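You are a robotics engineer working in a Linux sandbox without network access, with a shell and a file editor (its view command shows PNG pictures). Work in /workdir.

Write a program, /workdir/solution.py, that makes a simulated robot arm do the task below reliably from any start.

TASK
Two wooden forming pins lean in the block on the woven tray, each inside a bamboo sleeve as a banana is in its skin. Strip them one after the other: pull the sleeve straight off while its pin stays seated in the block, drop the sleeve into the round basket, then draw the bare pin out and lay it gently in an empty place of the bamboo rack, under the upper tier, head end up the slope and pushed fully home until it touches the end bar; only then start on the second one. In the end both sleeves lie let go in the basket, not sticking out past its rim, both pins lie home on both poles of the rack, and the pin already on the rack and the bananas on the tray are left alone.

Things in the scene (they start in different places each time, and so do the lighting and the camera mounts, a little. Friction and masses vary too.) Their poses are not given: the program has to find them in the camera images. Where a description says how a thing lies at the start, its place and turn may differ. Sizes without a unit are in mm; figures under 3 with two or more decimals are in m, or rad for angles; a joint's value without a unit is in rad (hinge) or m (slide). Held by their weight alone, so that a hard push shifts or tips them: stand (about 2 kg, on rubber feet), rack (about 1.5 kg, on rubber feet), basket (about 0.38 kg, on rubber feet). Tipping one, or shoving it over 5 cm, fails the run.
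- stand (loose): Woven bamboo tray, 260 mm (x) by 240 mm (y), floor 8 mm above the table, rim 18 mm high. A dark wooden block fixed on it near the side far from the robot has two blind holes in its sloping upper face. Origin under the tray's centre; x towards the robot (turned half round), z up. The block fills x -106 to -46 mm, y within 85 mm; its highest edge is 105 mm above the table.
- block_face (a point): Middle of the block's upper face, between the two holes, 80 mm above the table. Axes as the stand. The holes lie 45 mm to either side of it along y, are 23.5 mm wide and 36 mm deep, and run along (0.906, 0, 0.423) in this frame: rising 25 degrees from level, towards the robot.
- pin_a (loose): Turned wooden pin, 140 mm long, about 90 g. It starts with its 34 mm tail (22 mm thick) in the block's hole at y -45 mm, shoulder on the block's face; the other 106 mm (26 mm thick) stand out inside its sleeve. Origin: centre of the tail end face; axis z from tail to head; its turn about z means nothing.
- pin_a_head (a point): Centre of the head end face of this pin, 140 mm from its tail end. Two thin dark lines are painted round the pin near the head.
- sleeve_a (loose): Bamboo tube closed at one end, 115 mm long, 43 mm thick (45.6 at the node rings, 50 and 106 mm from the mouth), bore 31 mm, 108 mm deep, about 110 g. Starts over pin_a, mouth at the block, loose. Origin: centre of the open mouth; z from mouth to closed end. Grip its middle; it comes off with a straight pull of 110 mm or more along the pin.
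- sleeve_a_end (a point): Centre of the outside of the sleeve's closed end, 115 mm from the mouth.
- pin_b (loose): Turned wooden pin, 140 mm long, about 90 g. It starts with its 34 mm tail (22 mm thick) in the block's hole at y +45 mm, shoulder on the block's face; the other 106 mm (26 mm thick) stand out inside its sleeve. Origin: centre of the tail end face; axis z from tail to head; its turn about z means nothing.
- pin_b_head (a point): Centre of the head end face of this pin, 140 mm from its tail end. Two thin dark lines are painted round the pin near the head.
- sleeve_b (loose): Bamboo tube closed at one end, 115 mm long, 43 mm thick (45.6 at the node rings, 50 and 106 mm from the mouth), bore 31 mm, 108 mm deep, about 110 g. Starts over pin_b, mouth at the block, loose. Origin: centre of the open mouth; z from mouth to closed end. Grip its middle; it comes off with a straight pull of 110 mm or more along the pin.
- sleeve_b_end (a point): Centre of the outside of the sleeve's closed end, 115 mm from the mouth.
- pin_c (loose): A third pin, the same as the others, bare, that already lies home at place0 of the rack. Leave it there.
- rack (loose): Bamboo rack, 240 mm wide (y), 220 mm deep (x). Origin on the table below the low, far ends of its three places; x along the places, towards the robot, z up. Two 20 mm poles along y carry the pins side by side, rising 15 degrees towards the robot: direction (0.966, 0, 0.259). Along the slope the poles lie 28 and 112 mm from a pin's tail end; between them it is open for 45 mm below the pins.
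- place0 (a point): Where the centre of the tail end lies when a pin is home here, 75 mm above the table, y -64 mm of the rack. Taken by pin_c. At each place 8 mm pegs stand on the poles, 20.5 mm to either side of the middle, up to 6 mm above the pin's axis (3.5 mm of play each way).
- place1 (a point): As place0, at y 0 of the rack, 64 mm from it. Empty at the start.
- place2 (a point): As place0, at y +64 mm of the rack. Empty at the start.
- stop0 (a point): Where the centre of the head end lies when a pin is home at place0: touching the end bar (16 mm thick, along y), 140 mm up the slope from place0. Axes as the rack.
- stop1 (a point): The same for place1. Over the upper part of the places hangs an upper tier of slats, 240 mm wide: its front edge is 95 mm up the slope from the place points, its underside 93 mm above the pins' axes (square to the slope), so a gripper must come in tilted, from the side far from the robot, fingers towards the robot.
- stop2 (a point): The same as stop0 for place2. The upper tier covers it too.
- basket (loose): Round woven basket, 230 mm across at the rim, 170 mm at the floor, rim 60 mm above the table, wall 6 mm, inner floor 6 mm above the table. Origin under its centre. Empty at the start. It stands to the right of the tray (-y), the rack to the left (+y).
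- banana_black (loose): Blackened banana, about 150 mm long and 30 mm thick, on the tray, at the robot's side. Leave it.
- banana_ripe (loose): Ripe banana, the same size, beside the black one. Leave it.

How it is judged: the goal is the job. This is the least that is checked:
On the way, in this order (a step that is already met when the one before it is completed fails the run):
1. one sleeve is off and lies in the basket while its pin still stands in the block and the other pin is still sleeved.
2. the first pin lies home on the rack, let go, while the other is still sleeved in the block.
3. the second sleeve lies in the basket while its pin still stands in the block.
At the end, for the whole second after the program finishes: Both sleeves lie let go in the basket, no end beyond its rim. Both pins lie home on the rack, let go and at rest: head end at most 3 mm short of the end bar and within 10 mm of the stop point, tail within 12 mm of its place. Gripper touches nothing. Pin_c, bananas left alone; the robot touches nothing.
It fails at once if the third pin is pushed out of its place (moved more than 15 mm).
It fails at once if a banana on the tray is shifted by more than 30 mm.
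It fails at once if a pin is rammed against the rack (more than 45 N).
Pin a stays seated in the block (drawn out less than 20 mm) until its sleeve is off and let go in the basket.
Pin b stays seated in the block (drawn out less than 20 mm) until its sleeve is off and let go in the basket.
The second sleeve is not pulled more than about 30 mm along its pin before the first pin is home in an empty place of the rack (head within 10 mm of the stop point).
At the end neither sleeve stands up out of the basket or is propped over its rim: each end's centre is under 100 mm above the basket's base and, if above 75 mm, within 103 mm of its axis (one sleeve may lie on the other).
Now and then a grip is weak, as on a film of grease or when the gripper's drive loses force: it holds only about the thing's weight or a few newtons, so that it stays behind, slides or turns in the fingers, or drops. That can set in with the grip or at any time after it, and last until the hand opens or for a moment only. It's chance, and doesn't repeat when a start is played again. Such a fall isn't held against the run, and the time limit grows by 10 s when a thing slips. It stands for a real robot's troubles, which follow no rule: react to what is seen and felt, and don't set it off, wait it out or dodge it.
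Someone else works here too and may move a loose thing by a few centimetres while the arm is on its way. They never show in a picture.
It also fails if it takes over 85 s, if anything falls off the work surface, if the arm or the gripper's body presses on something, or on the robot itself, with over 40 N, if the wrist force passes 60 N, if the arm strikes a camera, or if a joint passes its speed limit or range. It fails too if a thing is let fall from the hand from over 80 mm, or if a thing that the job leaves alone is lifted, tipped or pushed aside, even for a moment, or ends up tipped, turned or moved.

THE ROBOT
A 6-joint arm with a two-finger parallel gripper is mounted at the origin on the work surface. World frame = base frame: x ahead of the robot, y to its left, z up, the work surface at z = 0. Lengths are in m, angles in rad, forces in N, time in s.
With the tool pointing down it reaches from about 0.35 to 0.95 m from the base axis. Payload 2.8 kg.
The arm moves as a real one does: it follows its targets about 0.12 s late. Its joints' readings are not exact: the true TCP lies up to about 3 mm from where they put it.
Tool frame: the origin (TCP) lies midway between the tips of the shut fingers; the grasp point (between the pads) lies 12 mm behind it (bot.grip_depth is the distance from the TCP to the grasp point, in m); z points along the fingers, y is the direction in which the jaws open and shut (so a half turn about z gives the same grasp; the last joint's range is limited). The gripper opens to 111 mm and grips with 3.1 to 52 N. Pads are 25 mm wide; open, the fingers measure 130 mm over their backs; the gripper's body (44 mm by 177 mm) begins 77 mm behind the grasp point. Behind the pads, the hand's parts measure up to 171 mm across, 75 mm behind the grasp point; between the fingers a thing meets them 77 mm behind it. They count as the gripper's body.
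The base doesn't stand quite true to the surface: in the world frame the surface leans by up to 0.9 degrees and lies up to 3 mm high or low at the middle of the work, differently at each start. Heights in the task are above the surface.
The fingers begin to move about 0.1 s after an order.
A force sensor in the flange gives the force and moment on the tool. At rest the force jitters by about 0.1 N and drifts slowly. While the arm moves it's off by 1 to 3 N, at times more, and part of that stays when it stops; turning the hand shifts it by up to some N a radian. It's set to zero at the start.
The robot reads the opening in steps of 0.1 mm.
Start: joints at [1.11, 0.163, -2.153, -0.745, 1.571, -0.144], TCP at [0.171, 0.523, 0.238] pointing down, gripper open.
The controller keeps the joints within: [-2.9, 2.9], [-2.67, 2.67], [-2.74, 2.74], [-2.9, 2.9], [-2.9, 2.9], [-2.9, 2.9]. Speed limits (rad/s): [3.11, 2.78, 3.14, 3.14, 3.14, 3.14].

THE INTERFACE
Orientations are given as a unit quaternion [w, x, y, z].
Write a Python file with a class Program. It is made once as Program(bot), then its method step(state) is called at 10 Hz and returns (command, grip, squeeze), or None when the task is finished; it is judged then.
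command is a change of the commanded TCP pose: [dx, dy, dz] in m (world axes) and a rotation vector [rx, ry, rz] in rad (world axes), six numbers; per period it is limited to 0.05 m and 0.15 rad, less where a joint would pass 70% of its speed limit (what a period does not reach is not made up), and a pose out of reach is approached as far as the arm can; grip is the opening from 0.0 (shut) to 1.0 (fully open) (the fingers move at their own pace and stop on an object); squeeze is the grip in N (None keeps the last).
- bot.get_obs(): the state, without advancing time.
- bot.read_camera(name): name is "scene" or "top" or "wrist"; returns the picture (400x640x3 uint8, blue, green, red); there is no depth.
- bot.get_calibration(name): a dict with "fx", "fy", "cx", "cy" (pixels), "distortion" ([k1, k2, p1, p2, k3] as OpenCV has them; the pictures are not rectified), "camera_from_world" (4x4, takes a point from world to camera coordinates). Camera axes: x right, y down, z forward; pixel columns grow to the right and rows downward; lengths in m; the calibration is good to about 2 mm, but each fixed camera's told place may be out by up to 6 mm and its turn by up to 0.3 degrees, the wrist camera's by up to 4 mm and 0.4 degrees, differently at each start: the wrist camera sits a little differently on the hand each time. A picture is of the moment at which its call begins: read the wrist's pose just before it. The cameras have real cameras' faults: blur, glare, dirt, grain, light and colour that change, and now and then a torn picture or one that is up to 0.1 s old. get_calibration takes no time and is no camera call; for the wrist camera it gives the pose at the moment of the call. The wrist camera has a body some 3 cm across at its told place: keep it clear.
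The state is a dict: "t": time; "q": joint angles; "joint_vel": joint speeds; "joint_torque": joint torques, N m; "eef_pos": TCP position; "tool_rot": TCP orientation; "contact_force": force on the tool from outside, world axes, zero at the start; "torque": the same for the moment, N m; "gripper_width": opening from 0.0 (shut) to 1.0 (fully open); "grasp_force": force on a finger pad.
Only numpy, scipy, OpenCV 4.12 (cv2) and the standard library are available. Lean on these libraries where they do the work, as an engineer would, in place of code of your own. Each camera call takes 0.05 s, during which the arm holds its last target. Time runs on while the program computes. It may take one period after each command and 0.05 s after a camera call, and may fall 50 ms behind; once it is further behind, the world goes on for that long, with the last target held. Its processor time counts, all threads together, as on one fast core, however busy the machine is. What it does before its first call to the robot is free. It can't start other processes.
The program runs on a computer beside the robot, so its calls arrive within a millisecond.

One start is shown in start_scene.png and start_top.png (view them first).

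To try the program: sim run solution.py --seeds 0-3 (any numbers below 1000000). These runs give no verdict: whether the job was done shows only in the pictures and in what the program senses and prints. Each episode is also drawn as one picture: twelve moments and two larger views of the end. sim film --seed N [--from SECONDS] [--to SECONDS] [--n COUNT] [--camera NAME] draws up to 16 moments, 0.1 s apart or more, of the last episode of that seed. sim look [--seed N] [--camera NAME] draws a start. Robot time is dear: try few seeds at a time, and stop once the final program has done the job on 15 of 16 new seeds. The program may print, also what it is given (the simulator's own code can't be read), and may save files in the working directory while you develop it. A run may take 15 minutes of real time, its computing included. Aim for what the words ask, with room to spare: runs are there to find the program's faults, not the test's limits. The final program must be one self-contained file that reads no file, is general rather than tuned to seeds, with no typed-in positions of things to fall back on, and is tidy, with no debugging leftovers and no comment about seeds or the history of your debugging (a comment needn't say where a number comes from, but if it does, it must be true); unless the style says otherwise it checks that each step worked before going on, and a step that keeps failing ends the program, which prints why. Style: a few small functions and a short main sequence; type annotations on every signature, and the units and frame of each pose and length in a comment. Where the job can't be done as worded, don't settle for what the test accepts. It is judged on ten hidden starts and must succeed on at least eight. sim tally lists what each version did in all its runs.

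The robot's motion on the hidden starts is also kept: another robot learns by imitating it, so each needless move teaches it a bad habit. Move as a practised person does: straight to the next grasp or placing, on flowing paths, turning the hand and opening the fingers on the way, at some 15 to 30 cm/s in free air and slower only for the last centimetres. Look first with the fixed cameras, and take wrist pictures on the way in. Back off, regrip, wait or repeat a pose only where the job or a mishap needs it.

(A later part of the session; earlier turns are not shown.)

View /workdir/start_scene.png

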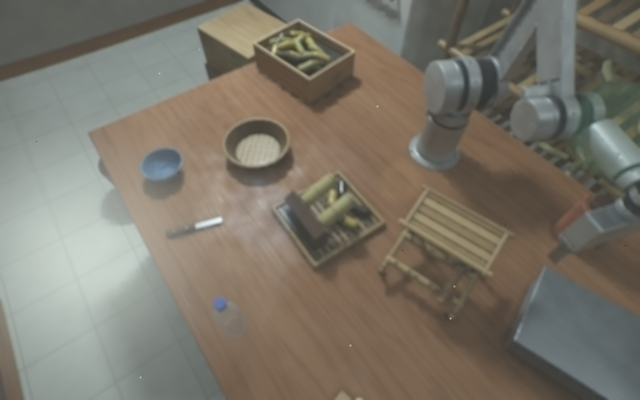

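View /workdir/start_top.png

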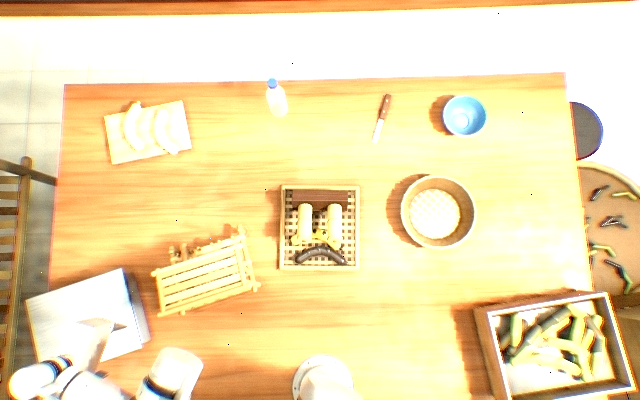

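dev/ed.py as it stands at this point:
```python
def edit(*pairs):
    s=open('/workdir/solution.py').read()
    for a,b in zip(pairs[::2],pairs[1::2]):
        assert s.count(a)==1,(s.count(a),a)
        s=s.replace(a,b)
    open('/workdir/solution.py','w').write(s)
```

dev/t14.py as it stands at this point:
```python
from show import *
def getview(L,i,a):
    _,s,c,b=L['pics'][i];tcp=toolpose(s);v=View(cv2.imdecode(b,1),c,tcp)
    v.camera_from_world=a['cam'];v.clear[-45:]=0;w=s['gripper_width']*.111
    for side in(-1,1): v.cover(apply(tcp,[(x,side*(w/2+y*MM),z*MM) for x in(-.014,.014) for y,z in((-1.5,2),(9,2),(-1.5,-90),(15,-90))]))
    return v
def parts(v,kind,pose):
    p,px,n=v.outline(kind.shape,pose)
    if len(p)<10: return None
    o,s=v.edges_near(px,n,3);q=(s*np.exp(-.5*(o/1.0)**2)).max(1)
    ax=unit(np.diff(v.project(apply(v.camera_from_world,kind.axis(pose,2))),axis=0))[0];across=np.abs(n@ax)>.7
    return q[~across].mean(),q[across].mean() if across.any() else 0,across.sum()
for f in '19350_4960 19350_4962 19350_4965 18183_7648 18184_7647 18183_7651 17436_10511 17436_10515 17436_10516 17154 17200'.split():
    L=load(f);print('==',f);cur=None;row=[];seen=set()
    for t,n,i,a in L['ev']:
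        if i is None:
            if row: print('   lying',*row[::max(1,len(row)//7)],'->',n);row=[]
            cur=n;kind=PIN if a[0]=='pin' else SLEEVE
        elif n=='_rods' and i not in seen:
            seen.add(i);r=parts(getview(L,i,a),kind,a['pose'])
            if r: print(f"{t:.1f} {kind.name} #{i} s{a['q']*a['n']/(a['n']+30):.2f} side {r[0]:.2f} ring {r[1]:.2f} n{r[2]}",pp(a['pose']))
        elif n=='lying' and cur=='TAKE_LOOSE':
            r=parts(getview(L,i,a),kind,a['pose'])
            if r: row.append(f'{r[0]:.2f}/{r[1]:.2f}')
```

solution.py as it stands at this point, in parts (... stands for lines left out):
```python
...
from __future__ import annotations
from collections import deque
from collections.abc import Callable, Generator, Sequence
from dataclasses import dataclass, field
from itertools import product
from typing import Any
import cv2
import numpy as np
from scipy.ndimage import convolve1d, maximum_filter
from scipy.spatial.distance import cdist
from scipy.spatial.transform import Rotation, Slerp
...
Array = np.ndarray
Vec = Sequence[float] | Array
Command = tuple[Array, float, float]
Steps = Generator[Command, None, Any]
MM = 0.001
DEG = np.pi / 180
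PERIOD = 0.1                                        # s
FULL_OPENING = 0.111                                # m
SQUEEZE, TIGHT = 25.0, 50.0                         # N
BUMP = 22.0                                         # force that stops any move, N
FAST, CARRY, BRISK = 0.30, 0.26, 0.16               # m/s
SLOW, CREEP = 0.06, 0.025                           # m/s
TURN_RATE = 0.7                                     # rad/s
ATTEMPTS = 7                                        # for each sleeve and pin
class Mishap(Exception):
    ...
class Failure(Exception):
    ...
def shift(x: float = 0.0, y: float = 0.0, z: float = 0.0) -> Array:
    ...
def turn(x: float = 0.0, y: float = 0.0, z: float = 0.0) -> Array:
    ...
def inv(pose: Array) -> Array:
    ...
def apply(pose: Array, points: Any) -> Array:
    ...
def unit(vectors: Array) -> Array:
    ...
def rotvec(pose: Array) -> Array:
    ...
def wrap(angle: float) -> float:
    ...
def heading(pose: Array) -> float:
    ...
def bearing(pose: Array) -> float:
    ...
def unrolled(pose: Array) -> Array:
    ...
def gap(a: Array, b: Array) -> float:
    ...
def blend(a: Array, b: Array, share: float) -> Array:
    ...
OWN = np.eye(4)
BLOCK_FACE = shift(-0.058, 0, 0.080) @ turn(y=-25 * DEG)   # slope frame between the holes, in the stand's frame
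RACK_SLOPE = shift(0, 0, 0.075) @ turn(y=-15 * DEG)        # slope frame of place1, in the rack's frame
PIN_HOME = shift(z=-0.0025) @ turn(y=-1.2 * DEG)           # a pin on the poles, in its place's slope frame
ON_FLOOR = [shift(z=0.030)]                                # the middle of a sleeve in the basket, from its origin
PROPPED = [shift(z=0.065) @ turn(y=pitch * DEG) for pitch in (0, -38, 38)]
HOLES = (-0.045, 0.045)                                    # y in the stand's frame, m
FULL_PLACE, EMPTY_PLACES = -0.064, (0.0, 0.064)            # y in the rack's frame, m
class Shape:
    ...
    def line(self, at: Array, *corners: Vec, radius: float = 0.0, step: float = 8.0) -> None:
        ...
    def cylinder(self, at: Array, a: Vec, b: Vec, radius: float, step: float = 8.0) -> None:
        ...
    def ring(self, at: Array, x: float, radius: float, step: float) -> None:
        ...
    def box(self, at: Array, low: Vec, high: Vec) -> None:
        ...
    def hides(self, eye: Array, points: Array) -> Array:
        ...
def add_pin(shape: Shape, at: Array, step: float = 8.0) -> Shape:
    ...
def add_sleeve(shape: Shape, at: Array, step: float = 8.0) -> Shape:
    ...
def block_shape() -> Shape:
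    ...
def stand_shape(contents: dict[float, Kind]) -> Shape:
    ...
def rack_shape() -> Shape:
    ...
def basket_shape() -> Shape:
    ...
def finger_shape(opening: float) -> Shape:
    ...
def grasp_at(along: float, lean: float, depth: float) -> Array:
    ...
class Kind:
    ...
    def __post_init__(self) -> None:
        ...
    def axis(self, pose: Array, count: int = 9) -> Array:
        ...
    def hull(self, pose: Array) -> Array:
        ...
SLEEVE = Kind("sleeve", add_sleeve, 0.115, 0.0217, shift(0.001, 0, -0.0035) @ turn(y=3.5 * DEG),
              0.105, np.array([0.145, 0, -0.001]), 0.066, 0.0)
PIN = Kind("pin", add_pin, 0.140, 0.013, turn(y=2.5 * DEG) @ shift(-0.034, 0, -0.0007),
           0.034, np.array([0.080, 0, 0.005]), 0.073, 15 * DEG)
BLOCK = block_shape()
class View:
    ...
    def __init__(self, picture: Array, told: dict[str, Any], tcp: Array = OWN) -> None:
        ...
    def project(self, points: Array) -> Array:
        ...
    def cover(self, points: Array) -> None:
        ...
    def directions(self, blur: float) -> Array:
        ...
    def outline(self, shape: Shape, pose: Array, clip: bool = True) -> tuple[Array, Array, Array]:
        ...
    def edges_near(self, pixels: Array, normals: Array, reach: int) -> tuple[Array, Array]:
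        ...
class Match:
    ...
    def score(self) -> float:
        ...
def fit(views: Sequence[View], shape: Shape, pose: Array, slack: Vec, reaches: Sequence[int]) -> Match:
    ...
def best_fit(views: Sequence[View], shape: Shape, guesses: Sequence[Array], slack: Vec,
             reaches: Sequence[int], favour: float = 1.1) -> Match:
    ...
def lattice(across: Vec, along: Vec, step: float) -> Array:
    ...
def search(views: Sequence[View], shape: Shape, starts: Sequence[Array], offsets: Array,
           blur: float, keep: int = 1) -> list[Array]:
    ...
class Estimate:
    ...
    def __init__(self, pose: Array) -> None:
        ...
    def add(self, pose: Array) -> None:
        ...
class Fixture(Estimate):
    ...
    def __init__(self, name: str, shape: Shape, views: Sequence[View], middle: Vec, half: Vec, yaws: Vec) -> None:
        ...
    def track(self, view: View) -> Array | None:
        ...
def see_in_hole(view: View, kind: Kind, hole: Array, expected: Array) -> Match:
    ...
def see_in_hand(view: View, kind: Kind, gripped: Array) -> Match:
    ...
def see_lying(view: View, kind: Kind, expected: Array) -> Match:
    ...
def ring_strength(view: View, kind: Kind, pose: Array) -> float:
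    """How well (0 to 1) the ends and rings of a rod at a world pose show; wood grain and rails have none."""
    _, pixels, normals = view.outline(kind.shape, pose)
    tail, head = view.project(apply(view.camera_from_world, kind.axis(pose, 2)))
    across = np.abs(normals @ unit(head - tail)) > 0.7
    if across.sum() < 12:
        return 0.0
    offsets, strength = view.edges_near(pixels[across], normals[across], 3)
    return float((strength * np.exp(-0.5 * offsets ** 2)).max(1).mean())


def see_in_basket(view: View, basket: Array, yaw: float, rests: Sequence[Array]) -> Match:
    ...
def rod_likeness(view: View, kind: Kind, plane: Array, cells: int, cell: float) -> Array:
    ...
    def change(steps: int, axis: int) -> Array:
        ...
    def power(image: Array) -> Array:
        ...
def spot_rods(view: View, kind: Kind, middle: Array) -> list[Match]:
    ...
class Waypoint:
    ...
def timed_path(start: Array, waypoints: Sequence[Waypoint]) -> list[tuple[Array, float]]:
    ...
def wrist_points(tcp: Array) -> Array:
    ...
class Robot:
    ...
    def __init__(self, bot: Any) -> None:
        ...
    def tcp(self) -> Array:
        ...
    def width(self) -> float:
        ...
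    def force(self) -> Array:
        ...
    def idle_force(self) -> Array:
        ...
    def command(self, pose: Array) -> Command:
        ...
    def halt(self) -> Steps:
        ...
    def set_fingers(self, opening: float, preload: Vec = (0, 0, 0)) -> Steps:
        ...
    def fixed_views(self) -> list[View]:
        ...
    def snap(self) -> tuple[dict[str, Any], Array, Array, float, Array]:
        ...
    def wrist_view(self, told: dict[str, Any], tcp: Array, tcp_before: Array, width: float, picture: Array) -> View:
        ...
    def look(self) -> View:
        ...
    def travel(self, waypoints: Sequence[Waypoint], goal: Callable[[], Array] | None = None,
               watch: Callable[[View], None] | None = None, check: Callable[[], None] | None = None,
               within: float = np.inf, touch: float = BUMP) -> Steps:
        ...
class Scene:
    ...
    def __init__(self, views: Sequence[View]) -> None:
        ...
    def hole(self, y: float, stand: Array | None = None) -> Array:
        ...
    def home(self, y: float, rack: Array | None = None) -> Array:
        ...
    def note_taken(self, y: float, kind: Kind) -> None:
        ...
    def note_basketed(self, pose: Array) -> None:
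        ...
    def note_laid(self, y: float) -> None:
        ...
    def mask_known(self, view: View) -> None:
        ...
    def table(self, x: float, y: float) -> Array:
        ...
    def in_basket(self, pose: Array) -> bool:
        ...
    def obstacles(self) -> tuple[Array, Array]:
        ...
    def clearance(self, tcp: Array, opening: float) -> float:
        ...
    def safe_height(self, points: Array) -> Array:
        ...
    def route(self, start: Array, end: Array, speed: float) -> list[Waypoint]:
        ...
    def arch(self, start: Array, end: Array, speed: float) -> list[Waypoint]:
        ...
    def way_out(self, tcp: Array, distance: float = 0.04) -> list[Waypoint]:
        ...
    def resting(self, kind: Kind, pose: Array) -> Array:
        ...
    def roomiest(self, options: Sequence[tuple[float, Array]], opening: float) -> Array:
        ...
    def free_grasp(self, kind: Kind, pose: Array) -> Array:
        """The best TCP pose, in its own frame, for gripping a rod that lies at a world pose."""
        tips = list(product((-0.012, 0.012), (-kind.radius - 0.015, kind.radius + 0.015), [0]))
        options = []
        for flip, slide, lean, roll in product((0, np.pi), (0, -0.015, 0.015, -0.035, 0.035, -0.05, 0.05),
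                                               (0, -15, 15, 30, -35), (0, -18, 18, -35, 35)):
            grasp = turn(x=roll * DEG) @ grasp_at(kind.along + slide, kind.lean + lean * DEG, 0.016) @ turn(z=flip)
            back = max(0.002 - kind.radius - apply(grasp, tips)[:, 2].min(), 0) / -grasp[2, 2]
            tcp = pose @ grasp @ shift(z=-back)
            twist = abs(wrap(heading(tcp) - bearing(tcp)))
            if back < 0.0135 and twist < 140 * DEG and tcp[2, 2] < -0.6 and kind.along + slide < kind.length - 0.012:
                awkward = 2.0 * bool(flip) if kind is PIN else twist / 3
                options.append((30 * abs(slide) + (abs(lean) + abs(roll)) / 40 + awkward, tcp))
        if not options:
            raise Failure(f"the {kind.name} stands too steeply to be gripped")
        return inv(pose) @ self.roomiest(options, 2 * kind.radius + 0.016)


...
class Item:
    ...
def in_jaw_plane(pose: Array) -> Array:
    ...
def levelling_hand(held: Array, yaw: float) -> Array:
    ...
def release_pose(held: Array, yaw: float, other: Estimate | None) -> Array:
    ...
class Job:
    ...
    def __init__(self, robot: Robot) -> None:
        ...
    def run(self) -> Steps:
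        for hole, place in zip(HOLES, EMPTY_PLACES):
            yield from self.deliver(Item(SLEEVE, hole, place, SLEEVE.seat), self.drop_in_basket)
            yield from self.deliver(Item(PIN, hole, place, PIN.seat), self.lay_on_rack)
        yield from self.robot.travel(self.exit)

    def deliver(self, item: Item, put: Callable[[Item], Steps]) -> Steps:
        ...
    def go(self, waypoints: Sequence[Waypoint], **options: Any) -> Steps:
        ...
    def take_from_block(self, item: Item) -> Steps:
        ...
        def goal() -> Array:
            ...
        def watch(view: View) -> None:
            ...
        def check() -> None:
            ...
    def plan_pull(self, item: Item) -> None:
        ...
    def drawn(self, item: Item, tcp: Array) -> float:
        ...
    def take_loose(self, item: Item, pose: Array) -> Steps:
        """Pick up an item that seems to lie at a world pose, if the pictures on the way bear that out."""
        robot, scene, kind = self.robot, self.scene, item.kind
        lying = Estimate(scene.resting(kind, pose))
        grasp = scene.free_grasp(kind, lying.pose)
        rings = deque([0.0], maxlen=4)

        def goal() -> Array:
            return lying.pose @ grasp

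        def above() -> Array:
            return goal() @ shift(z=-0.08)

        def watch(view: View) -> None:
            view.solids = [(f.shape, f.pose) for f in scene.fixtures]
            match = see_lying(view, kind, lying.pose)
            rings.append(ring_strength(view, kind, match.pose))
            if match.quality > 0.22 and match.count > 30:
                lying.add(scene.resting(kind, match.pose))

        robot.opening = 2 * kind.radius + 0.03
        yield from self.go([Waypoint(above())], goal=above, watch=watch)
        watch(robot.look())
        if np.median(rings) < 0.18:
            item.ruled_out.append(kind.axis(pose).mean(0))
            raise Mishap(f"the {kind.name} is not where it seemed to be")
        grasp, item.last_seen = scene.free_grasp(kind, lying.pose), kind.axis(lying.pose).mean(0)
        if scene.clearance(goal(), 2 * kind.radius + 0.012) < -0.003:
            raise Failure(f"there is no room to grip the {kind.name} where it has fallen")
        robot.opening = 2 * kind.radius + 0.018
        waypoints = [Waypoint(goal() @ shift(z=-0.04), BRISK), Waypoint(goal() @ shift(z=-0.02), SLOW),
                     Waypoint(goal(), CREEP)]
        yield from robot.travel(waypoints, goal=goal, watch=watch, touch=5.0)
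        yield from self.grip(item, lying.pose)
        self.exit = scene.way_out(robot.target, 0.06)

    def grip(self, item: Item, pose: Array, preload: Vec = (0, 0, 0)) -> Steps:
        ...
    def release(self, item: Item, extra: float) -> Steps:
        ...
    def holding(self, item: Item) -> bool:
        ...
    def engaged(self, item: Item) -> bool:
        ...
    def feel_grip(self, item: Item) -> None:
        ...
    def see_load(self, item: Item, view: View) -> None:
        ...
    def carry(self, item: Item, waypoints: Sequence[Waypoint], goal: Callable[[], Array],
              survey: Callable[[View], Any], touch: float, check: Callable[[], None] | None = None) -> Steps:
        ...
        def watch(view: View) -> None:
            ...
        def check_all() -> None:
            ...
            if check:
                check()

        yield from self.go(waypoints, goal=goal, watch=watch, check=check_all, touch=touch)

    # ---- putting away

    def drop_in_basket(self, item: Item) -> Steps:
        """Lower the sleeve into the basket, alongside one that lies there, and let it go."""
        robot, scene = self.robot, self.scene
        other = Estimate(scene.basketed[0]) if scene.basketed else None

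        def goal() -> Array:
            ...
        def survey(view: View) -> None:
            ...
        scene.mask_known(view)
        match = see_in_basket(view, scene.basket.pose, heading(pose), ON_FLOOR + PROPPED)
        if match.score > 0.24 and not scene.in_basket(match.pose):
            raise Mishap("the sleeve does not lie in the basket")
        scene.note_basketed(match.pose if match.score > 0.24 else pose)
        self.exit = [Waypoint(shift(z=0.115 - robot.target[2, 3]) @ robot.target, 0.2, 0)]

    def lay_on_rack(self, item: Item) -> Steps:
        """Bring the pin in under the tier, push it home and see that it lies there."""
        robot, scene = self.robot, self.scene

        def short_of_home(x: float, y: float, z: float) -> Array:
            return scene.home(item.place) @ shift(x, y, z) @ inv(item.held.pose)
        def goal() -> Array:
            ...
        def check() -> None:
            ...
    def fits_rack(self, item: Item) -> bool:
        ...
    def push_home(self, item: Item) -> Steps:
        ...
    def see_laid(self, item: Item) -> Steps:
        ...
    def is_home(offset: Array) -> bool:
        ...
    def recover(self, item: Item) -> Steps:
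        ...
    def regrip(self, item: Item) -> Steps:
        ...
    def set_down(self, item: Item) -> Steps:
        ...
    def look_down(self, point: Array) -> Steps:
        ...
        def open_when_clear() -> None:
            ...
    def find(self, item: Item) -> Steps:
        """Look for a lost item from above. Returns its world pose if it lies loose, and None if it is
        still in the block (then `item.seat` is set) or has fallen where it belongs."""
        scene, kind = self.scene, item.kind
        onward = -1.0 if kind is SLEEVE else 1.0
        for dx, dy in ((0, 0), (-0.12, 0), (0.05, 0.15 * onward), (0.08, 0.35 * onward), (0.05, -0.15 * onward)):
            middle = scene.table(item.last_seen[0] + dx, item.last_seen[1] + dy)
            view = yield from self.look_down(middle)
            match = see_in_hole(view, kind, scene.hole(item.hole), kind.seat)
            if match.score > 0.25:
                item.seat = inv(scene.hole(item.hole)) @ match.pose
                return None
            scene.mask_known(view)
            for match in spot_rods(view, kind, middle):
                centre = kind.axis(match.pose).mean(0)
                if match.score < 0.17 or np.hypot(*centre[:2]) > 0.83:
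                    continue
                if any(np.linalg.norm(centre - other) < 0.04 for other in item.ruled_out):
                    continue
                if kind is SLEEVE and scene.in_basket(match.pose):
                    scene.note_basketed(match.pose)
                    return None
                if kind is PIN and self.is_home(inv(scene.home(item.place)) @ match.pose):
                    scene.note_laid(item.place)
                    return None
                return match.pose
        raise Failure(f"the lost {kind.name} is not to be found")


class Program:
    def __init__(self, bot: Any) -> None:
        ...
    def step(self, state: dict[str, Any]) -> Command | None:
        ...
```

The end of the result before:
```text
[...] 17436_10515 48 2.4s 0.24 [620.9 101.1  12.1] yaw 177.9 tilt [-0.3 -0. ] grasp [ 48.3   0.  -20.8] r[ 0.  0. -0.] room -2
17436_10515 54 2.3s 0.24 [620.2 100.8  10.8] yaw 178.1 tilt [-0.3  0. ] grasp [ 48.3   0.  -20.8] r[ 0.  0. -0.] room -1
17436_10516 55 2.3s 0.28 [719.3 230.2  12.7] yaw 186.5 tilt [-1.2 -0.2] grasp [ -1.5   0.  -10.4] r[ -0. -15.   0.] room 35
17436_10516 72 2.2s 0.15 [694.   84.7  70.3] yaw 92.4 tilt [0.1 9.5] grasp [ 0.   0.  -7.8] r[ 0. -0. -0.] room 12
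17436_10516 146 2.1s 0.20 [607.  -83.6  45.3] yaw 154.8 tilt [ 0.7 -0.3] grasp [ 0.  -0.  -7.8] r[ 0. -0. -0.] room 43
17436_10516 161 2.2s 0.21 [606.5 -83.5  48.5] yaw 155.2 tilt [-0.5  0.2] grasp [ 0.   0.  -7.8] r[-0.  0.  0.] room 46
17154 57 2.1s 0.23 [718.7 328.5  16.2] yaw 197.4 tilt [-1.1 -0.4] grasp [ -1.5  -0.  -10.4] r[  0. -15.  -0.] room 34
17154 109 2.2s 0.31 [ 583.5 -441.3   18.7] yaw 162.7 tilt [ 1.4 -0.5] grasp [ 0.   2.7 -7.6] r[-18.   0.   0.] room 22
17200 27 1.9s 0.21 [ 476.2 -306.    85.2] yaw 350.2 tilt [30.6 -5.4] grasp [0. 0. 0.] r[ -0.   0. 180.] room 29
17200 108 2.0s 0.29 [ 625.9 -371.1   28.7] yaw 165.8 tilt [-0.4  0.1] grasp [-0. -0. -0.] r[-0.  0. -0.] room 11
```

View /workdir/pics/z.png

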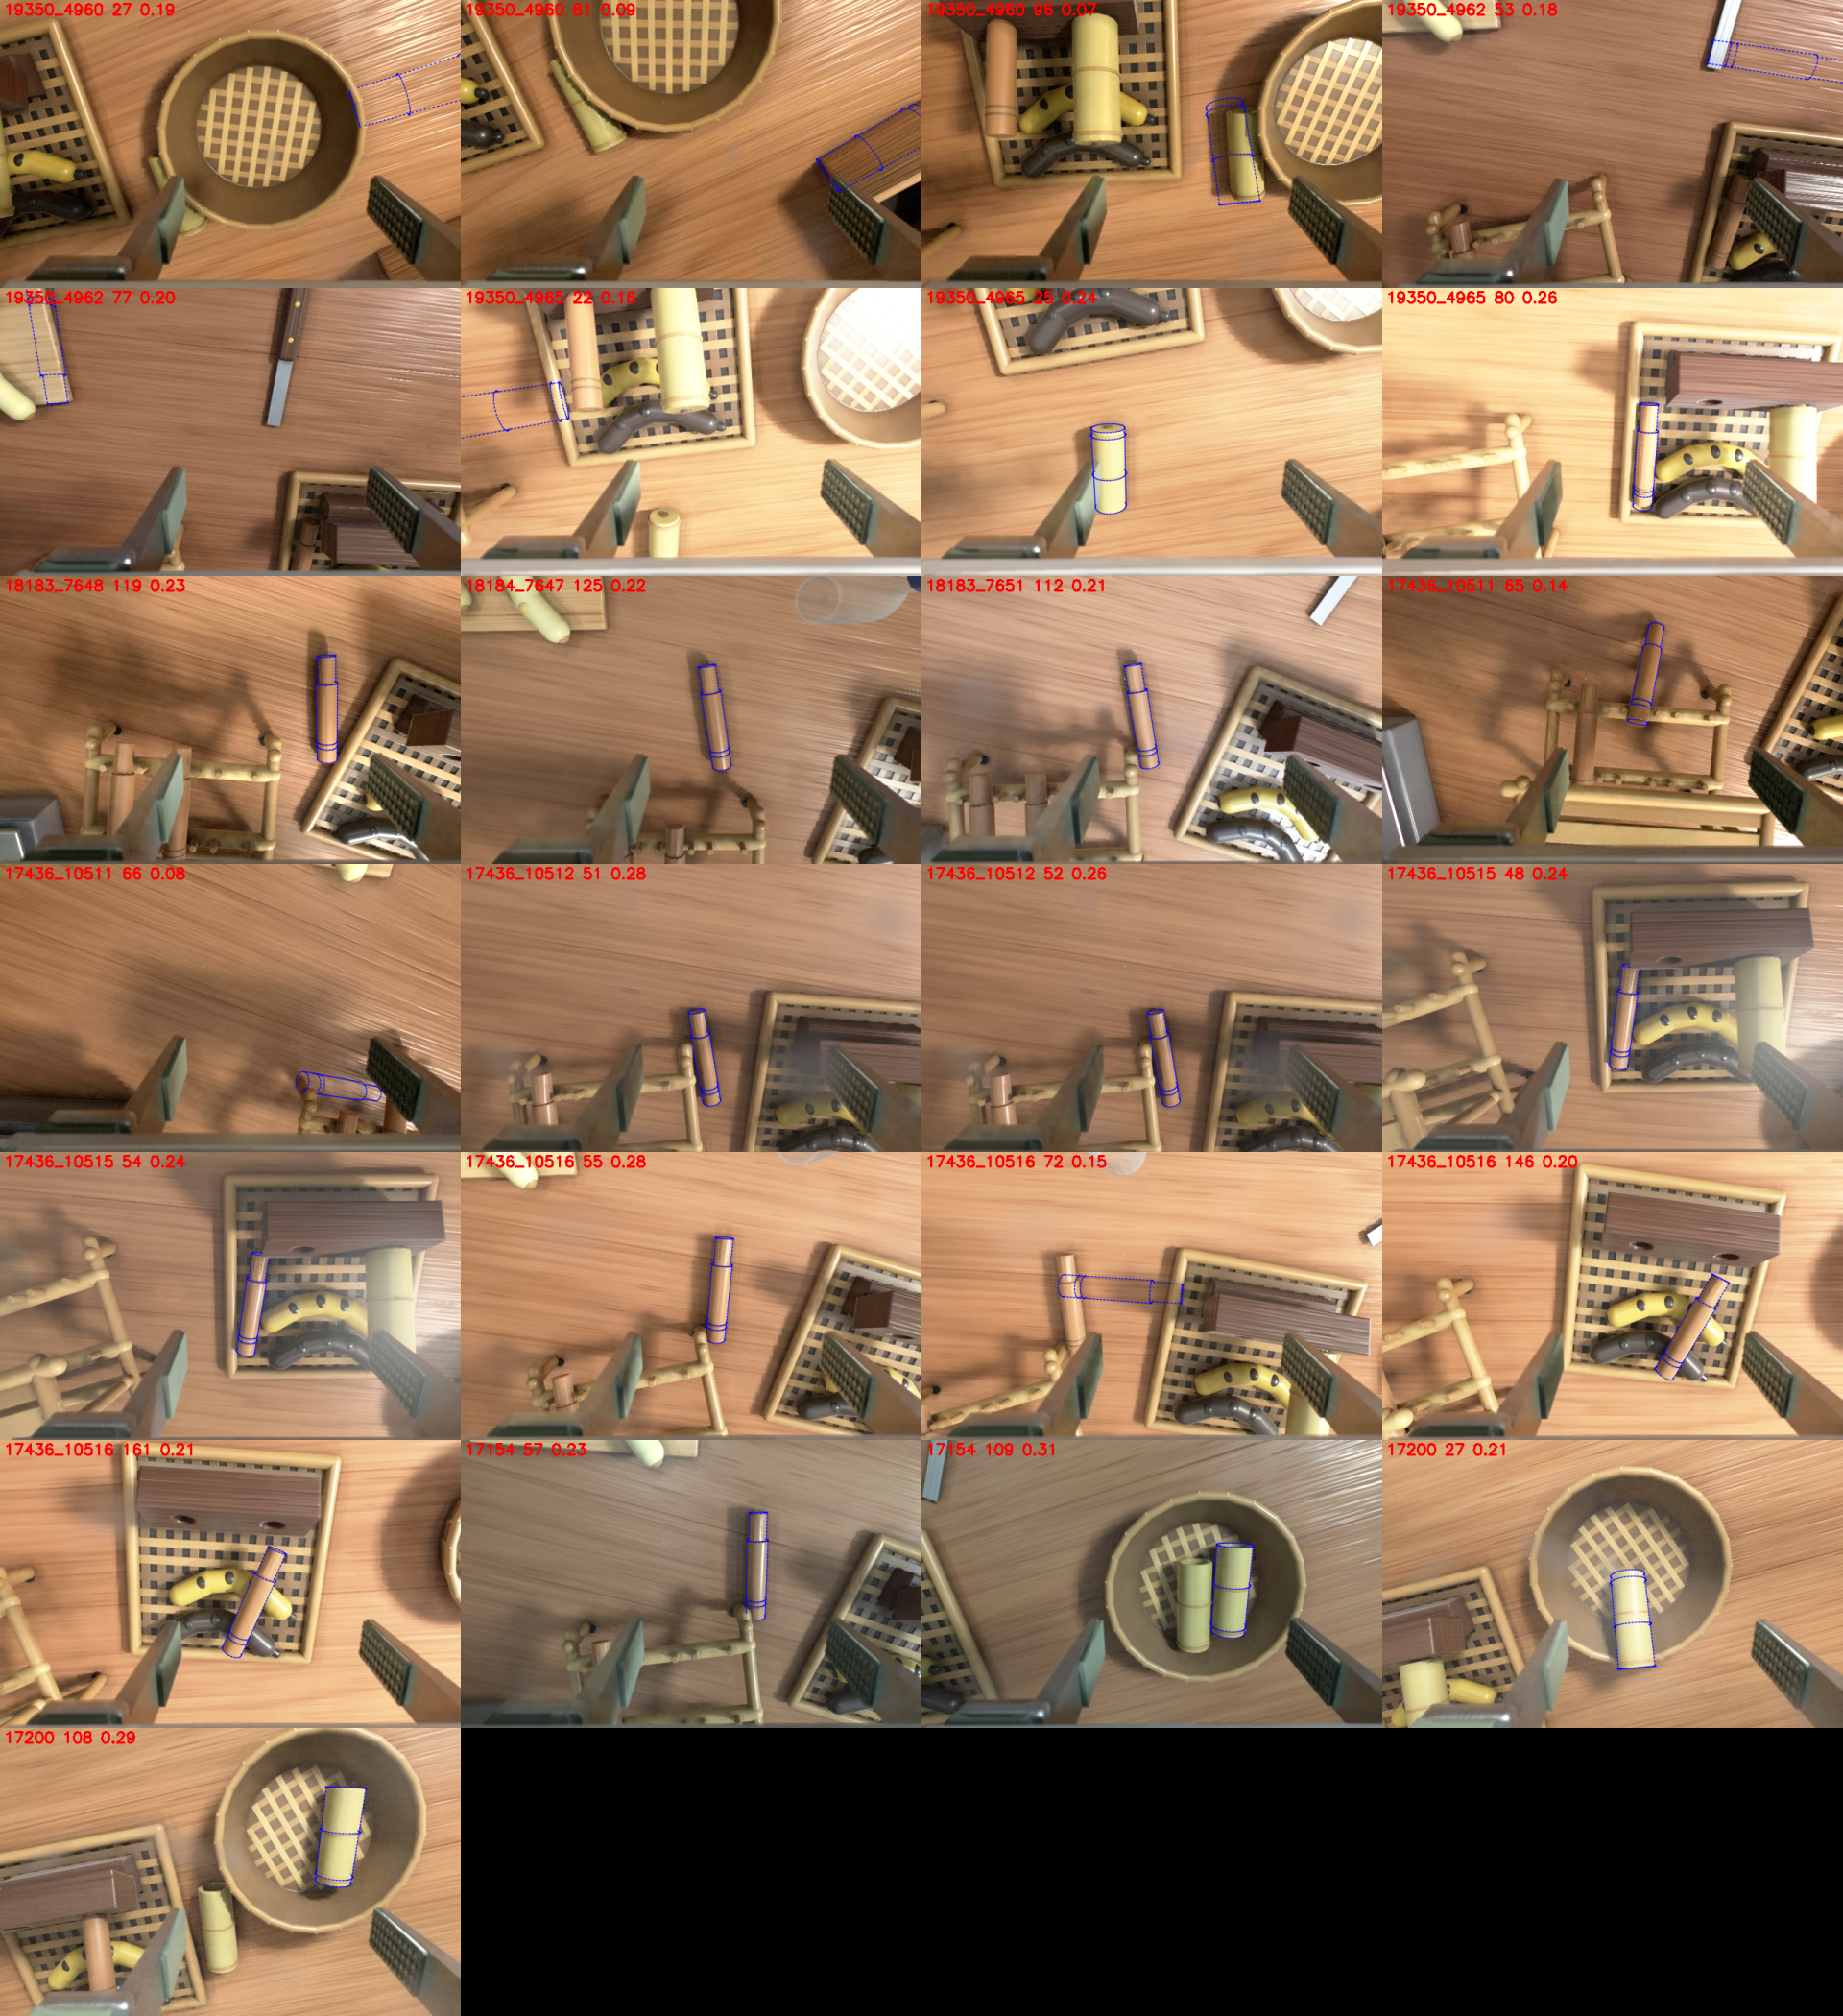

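```bash
cd /workdir/dev && cat > e26.py <<'E'
from ed import edit
edit('''    """How well (0 to 1) the ends and rings of a rod at a world pose show; wood grain and rails have none."""
    _, pixels, normals = view.outline(kind.shape, pose)
    tail, head = view.project(apply(view.camera_from_world, kind.axis(pose, 2)))
    across = np.abs(normals @ unit(head - tail)) > 0.7
    if across.sum() < 12:
        return 0.0
    offsets, strength = view.edges_near(pixels[across], normals[across], 3)
    return float((strength * np.exp(-0.5 * offsets ** 2)).max(1).mean())
''','''    """How well (0 to 1) the rings show at both ends of a rod at a world pose; wood grain and rails have none."""
    points, pixels, normals = view.outline(kind.shape, pose)
    tail, head = view.project(apply(view.camera_from_world, kind.axis(pose, 2)))
    across = np.abs(normals @ unit(head - tail)) > 0.7
    ends = [across & (points[:, 0] < 0.3 * kind.length), across & (points[:, 0] > 0.7 * kind.length)]
    if min(end.sum() for end in ends) < 5:
        return 0.0
    offsets, strength = view.edges_near(pixels, normals, 3)
    strength = (strength * np.exp(-0.5 * offsets ** 2)).max(1)
    return float(np.sqrt(strength[ends[0]].mean() * strength[ends[1]].mean()))
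''',
"[:12]:","[:9]:",
"(0, -18, 18, -35, 35)):","(0, -12, 12, -24, 24)):",
"back = max(0.002 - kind.radius","back = max(0.001 - kind.radius",
"if match.score < 0.17 or","if match.score < 0.14 or",
"2 * kind.radius + 0.012) < -0.003:","2 * kind.radius + 0.012) < -0.004:",
)
E
python3 e26.py; python3 t7.py 19350_4960:27:81:96 19350_4962:53:77:76:100 19350_4965:22:25:80 18183_7648 18184_7647 18183_7651 17436_10511 17436_10512 17436_10515 17436_10516:55:72:146:161 17154 17200; sed -i 's/if r: row.append(.*/row.append(f"{ring_strength(getview(L,i,a),kind,a[chr(112)+chr(111)+chr(115)+chr(101)]):.2f}")/' t14.py; python3 t14.py | grep -e lying -e ==
```

```text
19350_4960 27 1.8s 0.10 [ 474.4 -487.8   13.3] yaw 271.6 tilt [-0.  17.1] grasp [0. 0. 0.] r[  0.   0. 180.] room 13
19350_4960 81 2.1s 0.08 [ 228.4 -462.    61.5] yaw 279.8 tilt [-0.4  2.5] grasp [ 0. -0.  0.] r[  0.   0. 180.] room 90
19350_4960 96 2.5s 0.07 [ 389.4 -211.5   90.7] yaw 356.1 tilt [29.2 -2.6] grasp [50.  0.  0.] r[ -0.   0. 180.] room 13
19350_4962 53 2.0s 0.10 [522.7 244.9  -0.6] yaw 273.5 tilt [ 0.1 11.8] grasp [-43.5   0.    3.8] r[-0. 35.  0.] room 11
19350_4962 76 2.0s 0.10 [870.9 152.9 -25.7] yaw 178.2 tilt [10.2  0.1] grasp [-0.   0.  -6.8] r[ 0.  0. -0.] room 45
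19350_4962 77 2.1s 0.18 [763.2 423.2  23.5] yaw 11.0 tilt [8.5 1.4] grasp [ 0.   0.  -6.8] r[ -0.  -0. 180.] room 23
19350_4962 100 1.9s 0.10 [736.  155.8  -3.3] yaw 358.9 tilt [-15.9   0. ] grasp [ 4.8  0.  -9.1] r[ 54.1   0.  171.7] room 74
19350_4965 22 1.9s 0.14 [ 652.6 -289.5   12. ] yaw 222.2 tilt [10.2 10.2] grasp [0. 0. 0.] r[-0. -0. -0.] room 36
19350_4965 25 2.0s 0.26 [275.4 -14.1  12.7] yaw 350.4 tilt [ 0.3 -0. ] grasp [ 9.2  0.  -2.9] r[ 54.1   0.  171.7] room 19
19350_4965 80 2.0s 0.23 [654.8  56.5  24.8] yaw 181.1 tilt [ 2.2 -0. ] grasp [-14.5  -0.7  -8.9] r[11.6 -0.  -3.1] room 6
18183_7648 119 2.0s 0.23 [659.7 287.8  11.8] yaw 201.9 tilt [-0.8 -0.3] grasp [-0.  -0.  -6.8] r[ 0. -0. -0.] room 9
18184_7647 125 2.2s 0.22 [742.  288.8   6.8] yaw 200.1 tilt [0.4 0.1] grasp [ 0.   0.  -6.8] r[ 0. -0. -0.] room 26
18183_7651 112 1.9s 0.21 [651.7 359.9   4.8] yaw 201.8 tilt [1.  0.3] grasp [-0.   0.  -6.8] r[ 0. -0.  0.] room 13
17436_10511 65 2.2s 0.14 [579.6 286.9  -6.5] yaw 182.1 tilt [28.5  2.5] grasp [ 0.   0.  -6.8] r[-0.  0.  0.] room 16
17436_10511 66 2.3s 0.07 [466.9 260.4   5. ] yaw 100.3 tilt [  2.3 -13.1] grasp [-46.7   1.3   2.9] r[-11.9  14.9   1.6] room -8
17436_10512 51 2.2s 0.28 [593.  224.    5.3] yaw 198.9 tilt [0.8 0.3] grasp [ 48.3  -0.7 -25.7] r[11.6 -0.  -3.1] room 1
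17436_10512 52 1.9s 0.26 [593.  224.    5.7] yaw 198.8 tilt [0.9 0.4] grasp [ 48.3  -0.7 -25.7] r[11.6 -0.  -3.1] room 1
17436_10515 48 2.2s 0.24 [620.9 101.1  12.1] yaw 177.9 tilt [-0.3 -0. ] grasp [ -0.   -0.7 -12.7] r[11.6  0.  -3.1] room 1
17436_10515 54 2.4s 0.24 [620.2 100.8  10.8] yaw 178.1 tilt [-0.3  0. ] grasp [  1.6  -1.3 -10. ] r[11.9 14.9 -1.6] room 2
17436_10516 55 2.2s 0.28 [719.3 230.2  12.7] yaw 186.5 tilt [-1.2 -0.2] grasp [ -0.   -0.7 -12.7] r[11.6  0.  -3.1] room 13
17436_10516 72 2.1s 0.15 [694.   84.7  70.3] yaw 92.4 tilt [0.1 9.5] grasp [ 0.   0.  -6.8] r[ 0. -0. -0.] room 12
17436_10516 146 1.9s 0.20 [607.  -83.6  45.3] yaw 154.8 tilt [ 0.7 -0.3] grasp [ 0.  -0.  -6.8] r[ 0. -0. -0.] room 43
17436_10516 161 2.0s 0.21 [606.5 -83.5  48.5] yaw 155.2 tilt [-0.5  0.2] grasp [ 0.   0.  -6.8] r[-0.  0.  0.] room 46
17154 57 2.5s 0.23 [718.7 328.5  16.2] yaw 197.4 tilt [-1.1 -0.4] grasp [ -0.   -0.7 -12.7] r[11.6  0.  -3.1] room 23
17154 109 2.2s 0.32 [ 583.5 -441.3   18.7] yaw 162.7 tilt [ 1.4 -0.5] grasp [ 0.   2.8 -2.9] r[-12.   0.  -0.] room 14
17200 27 2.1s 0.22 [ 476.2 -306.    85.2] yaw 350.2 tilt [30.6 -5.4] grasp [0. 0. 0.] r[ -0.   0. 180.] room 29
17200 108 2.5s 0.30 [ 625.9 -371.1   28.7] yaw 165.8 tilt [-0.4  0.1] grasp [-0. -0. -0.] r[-0.  0. -0.] room 11
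== 19350_4960
   lying 0.00 0.00 0.08 0.08 0.07 0.06 0.07 0.06 0.06 0.06 0.06 0.08 -> RECOVER
   lying 0.00 0.00 0.00 0.02 0.02 0.00 0.00 0.00 0.02 0.02 0.08 0.08 -> RECOVER
   lying 0.00 0.00 0.05 0.07 0.06 0.05 0.06 0.05 0.04 0.04 0.05 0.10 -> RECOVER
   lying 0.00 0.00 0.00 0.02 0.04 0.04 0.05 0.02 0.02 0.03 0.04 -> RECOVER
   lying 0.13 0.09 0.15 0.11 0.04 0.06 0.04 0.02 0.01 0.01 -> RECOVER
== 19350_4962
   lying 0.05 0.07 0.10 0.00 0.08 0.07 0.04 0.00 -> GRIP
   lying 0.07 0.05 0.05 0.05 0.04 0.05 0.02 0.07 -> RECOVER
   lying 0.13 0.09 0.09 0.12 0.07 -> RECOVER
   lying 0.07 0.08 0.07 0.08 0.05 0.01 0.04 0.03 -> RECOVER
== 19350_4965
   lying 0.54 0.00 0.60 0.52 0.15 0.20 0.00 0.00 0.00 -> GRIP
== 18183_7648
   lying 0.37 0.35 0.46 0.49 0.52 0.40 0.40 0.00 -> GRIP
== 18184_7647
   lying 0.31 0.35 0.47 0.49 0.51 0.53 0.56 -> GRIP
== 18183_7651
   lying 0.31 0.31 0.27 0.34 0.38 0.44 0.38 0.39 -> GRIP
== 17436_10511
   lying 0.02 0.02 0.03 0.00 0.03 0.02 0.01 0.01 0.02 0.00 -> GRIP
   lying 0.00 0.03 0.03 0.04 0.00 0.04 0.05 -> GRIP
== 17436_10515
   lying 0.22 0.26 0.27 0.28 0.31 -> RECOVER
   lying 0.16 0.16 0.09 0.13 0.20 0.24 0.00 -> GRIP
   lying 0.10 0.11 0.17 0.11 0.12 0.09 0.12 0.14 0.07 0.13 0.00 0.00 0.00 -> GRIP
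   lying 0.14 0.16 0.05 0.13 0.07 0.05 0.00 0.00 -> GRIP
== 17436_10516
   lying 0.25 0.30 0.13 0.08 0.11 0.10 0.14 0.00 -> GRIP
   lying 0.40 0.38 0.39 0.41 0.00 0.43 0.52 0.50 0.51 0.54 0.63 0.67 0.65 -> GRIP
   lying 0.23 0.23 0.23 0.26 0.32 0.33 0.34 0.33 0.33 0.32 0.40 0.00 0.00 -> RECOVER
   lying 0.25 0.27 0.25 0.27 0.28 0.33 0.33 0.33 0.33 0.42 0.00 0.00 -> GRIP
== 17154
   lying 0.28 0.29 0.28 0.37 0.44 0.49 0.49 0.53 0.23 0.26 0.21 0.00 -> GRIP
== 17200
   lying 0.46 0.46 0.51 0.49 0.52 0.00 0.00 -> GRIP
   lying 0.45 0.47 0.36 0.00 0.47 0.51 0.51 -> GRIP
```

```bash
cd /workdir/dev && cat > e27.py <<'E'
from ed import edit
edit("        rings = deque([0.0], maxlen=4)\n","        rings: list[float] = []\n",
"if np.median(rings) < 0.18:","if np.percentile(rings, 75) < 0.18:",
"options.append((30 * abs(slide) + (abs(lean) + abs(roll)) / 40 + awkward, tcp))","options.append((30 * abs(slide) + 60 * back + (abs(lean) + abs(roll)) / 40 + awkward, tcp))")
E
python3 e27.py; cat > weak.py <<'E'

import random as _rd
_rd.seed(_os.urandom(8))
_plan={k:_rd.uniform(*RANGES[k]) for k in RANGES}
_on=[0]
def _inject(s,st,r):
    job,item,name,t0=_job[0]
    k=2*(item.hole>0)+(item.kind is PIN)
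    if name in('drop_in_basket','lay_on_rack') and k in _plan and st['t']-t0>_plan[k]:
        print(f"WEAK {item.kind.name} at {st['t']:.1f} (+{_plan.pop(k):.1f})");_on[0]=1
    if r[1]>0: _on[0]=0
    return (r[0],r[1],3.1) if _on[0] else r
E
cd ..; (cat solution.py dev/wrap.py; echo "RANGES={0:(.2,.55),1:(.05,.4),2:(.55,1.0),3:(.4,3)}"; cat dev/weak.py) > dev/runi.py; sim run dev/runi.py --seeds 21-24; sim tally | tail -2
```

```text
seed 21: ran (51.48 s, 0.17 s of it while the program computed)
  peaks (forces smoothed over 0.04 s; joint_speed as a share of its limit): {'wrist_N': 8.98, 'joint_speed': 0.45}
  printed:
    log 19902_692
    WEAK sleeve at 5.6 (+0.5)
    5.8 s: the grip on the sleeve is weak
    WEAK pin at 20.2 (+0.2)
    20.3 s: the grip on the pin is weak
    WEAK sleeve at 36.0 (+0.9)
    WEAK pin at 44.8 (+1.1)
    late [(0.0, 0.42), (6.2, 0.25), (20.7, 0.25)]
    t 50.2 weak [5.8, 5.9, 20.3, 20.4, 36.2, 36.3, 44.9, 45.1] laid [[-0.7, -0.1, -0.4], [0.3, -0.4, -0.3]]
seed 22: ran (82.03 s, 11.43 s of it while the program computed)
  peaks (forces smoothed over 0.04 s; joint_speed as a share of its limit): {'wrist_N': 16.22, 'joint_speed': 0.52}
  printed:
    log 19901_693
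    WEAK sleeve at 5.7 (+0.5)
    5.8 s: the grip on the sleeve is weak
    12.3 s: the sleeve has shifted in the fingers
    14.2 s: the sleeve has shifted in the fingers
    20.9 s: the pin is not seen in the block
    WEAK pin at 42.3 (+0.3)
    WEAK sleeve at 54.4 (+0.8)
    54.5 s: the grip on the sleeve is weak
    65.0 s: the pin is not seen in the block
    Stopped: the lost pin is not to be found
    late [(0.0, 0.5), (6.2, 0.25), (12.7, 0.3), (14.7, 0.3), (23.4, 1.41), (26.0, 1.12), (28.6, 1.43), (31.6, 1.21), (35.3, 1.34), (39.2, 0.2), (54.9, 0.25), (67.7, 1.14), (70.0, 1.45), (73.0, 1.09), (75.7, 1.33)]
    t 79.6 weak [5.8, 6.0, 42.4, 42.5, 54.5, 54.6] laid [[-0.3, -0.2, -0.4]]
seed 23: ran (46.23 s, 0.28 s of it while the program computed)
  peaks (forces smoothed over 0.04 s; joint_speed as a share of its limit): {'wrist_N': 9.09, 'joint_speed': 0.41}; upsets: ['basket was moved 27 mm at 12.1 s']
  printed:
    log 19902_695
    WEAK sleeve at 5.3 (+0.2)
    5.5 s: the grip on the sleeve is weak
    WEAK pin at 19.6 (+0.3)
    WEAK sleeve at 30.3 (+0.9)
    WEAK pin at 39.7 (+1.3)
    late [(0.0, 0.53), (5.9, 0.25), (34.2, 0.2)]
    t 44.9 weak [5.5, 5.6, 12.3, 19.7, 19.8, 30.4, 30.5, 39.8, 40.0] laid [[-0.5, 0.5, -0.4], [0.3, 0.4, -0.0]]
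seed 24: stopped at 50.98 s: the arm or the gripper's body pressed on something with over 40 N (gripper body/arm wrist3 on bottle_c1) (50.98 s, 0.23 s of it while the program computed)
  peaks (forces smoothed over 0.04 s; joint_speed as a share of its limit): {'wrist_N': 48.51, 'joint_speed': 0.42}; upsets: ['basket was moved 35 mm at 12.3 s']
  printed:
    log 19901_696
    WEAK sleeve at 5.5 (+0.2)
    5.7 s: the grip on the sleeve is weak
    WEAK pin at 19.7 (+0.2)
    19.9 s: the grip on the pin is weak
    WEAK sleeve at 35.6 (+0.9)
    WEAK pin at 44.7 (+1.1)
    48.2 s: the pin has shifted in the fingers
seed 21 drawn, picture: /workdir/pics/film_46_21.png
seed 22 drawn, picture: /workdir/pics/film_46_22.png
seed 23 drawn, picture: /workdir/pics/film_46_23.png
seed 24 drawn, picture: /workdir/pics/film_46_24.png
4 run
version 11, dev/runi.py: 4 runs, on seeds 21-24; peak wrist force 48 N, highest fall 68 mm, largest shift of a thing to be left alone 34 mm
The program as it stands hasn't run.
```

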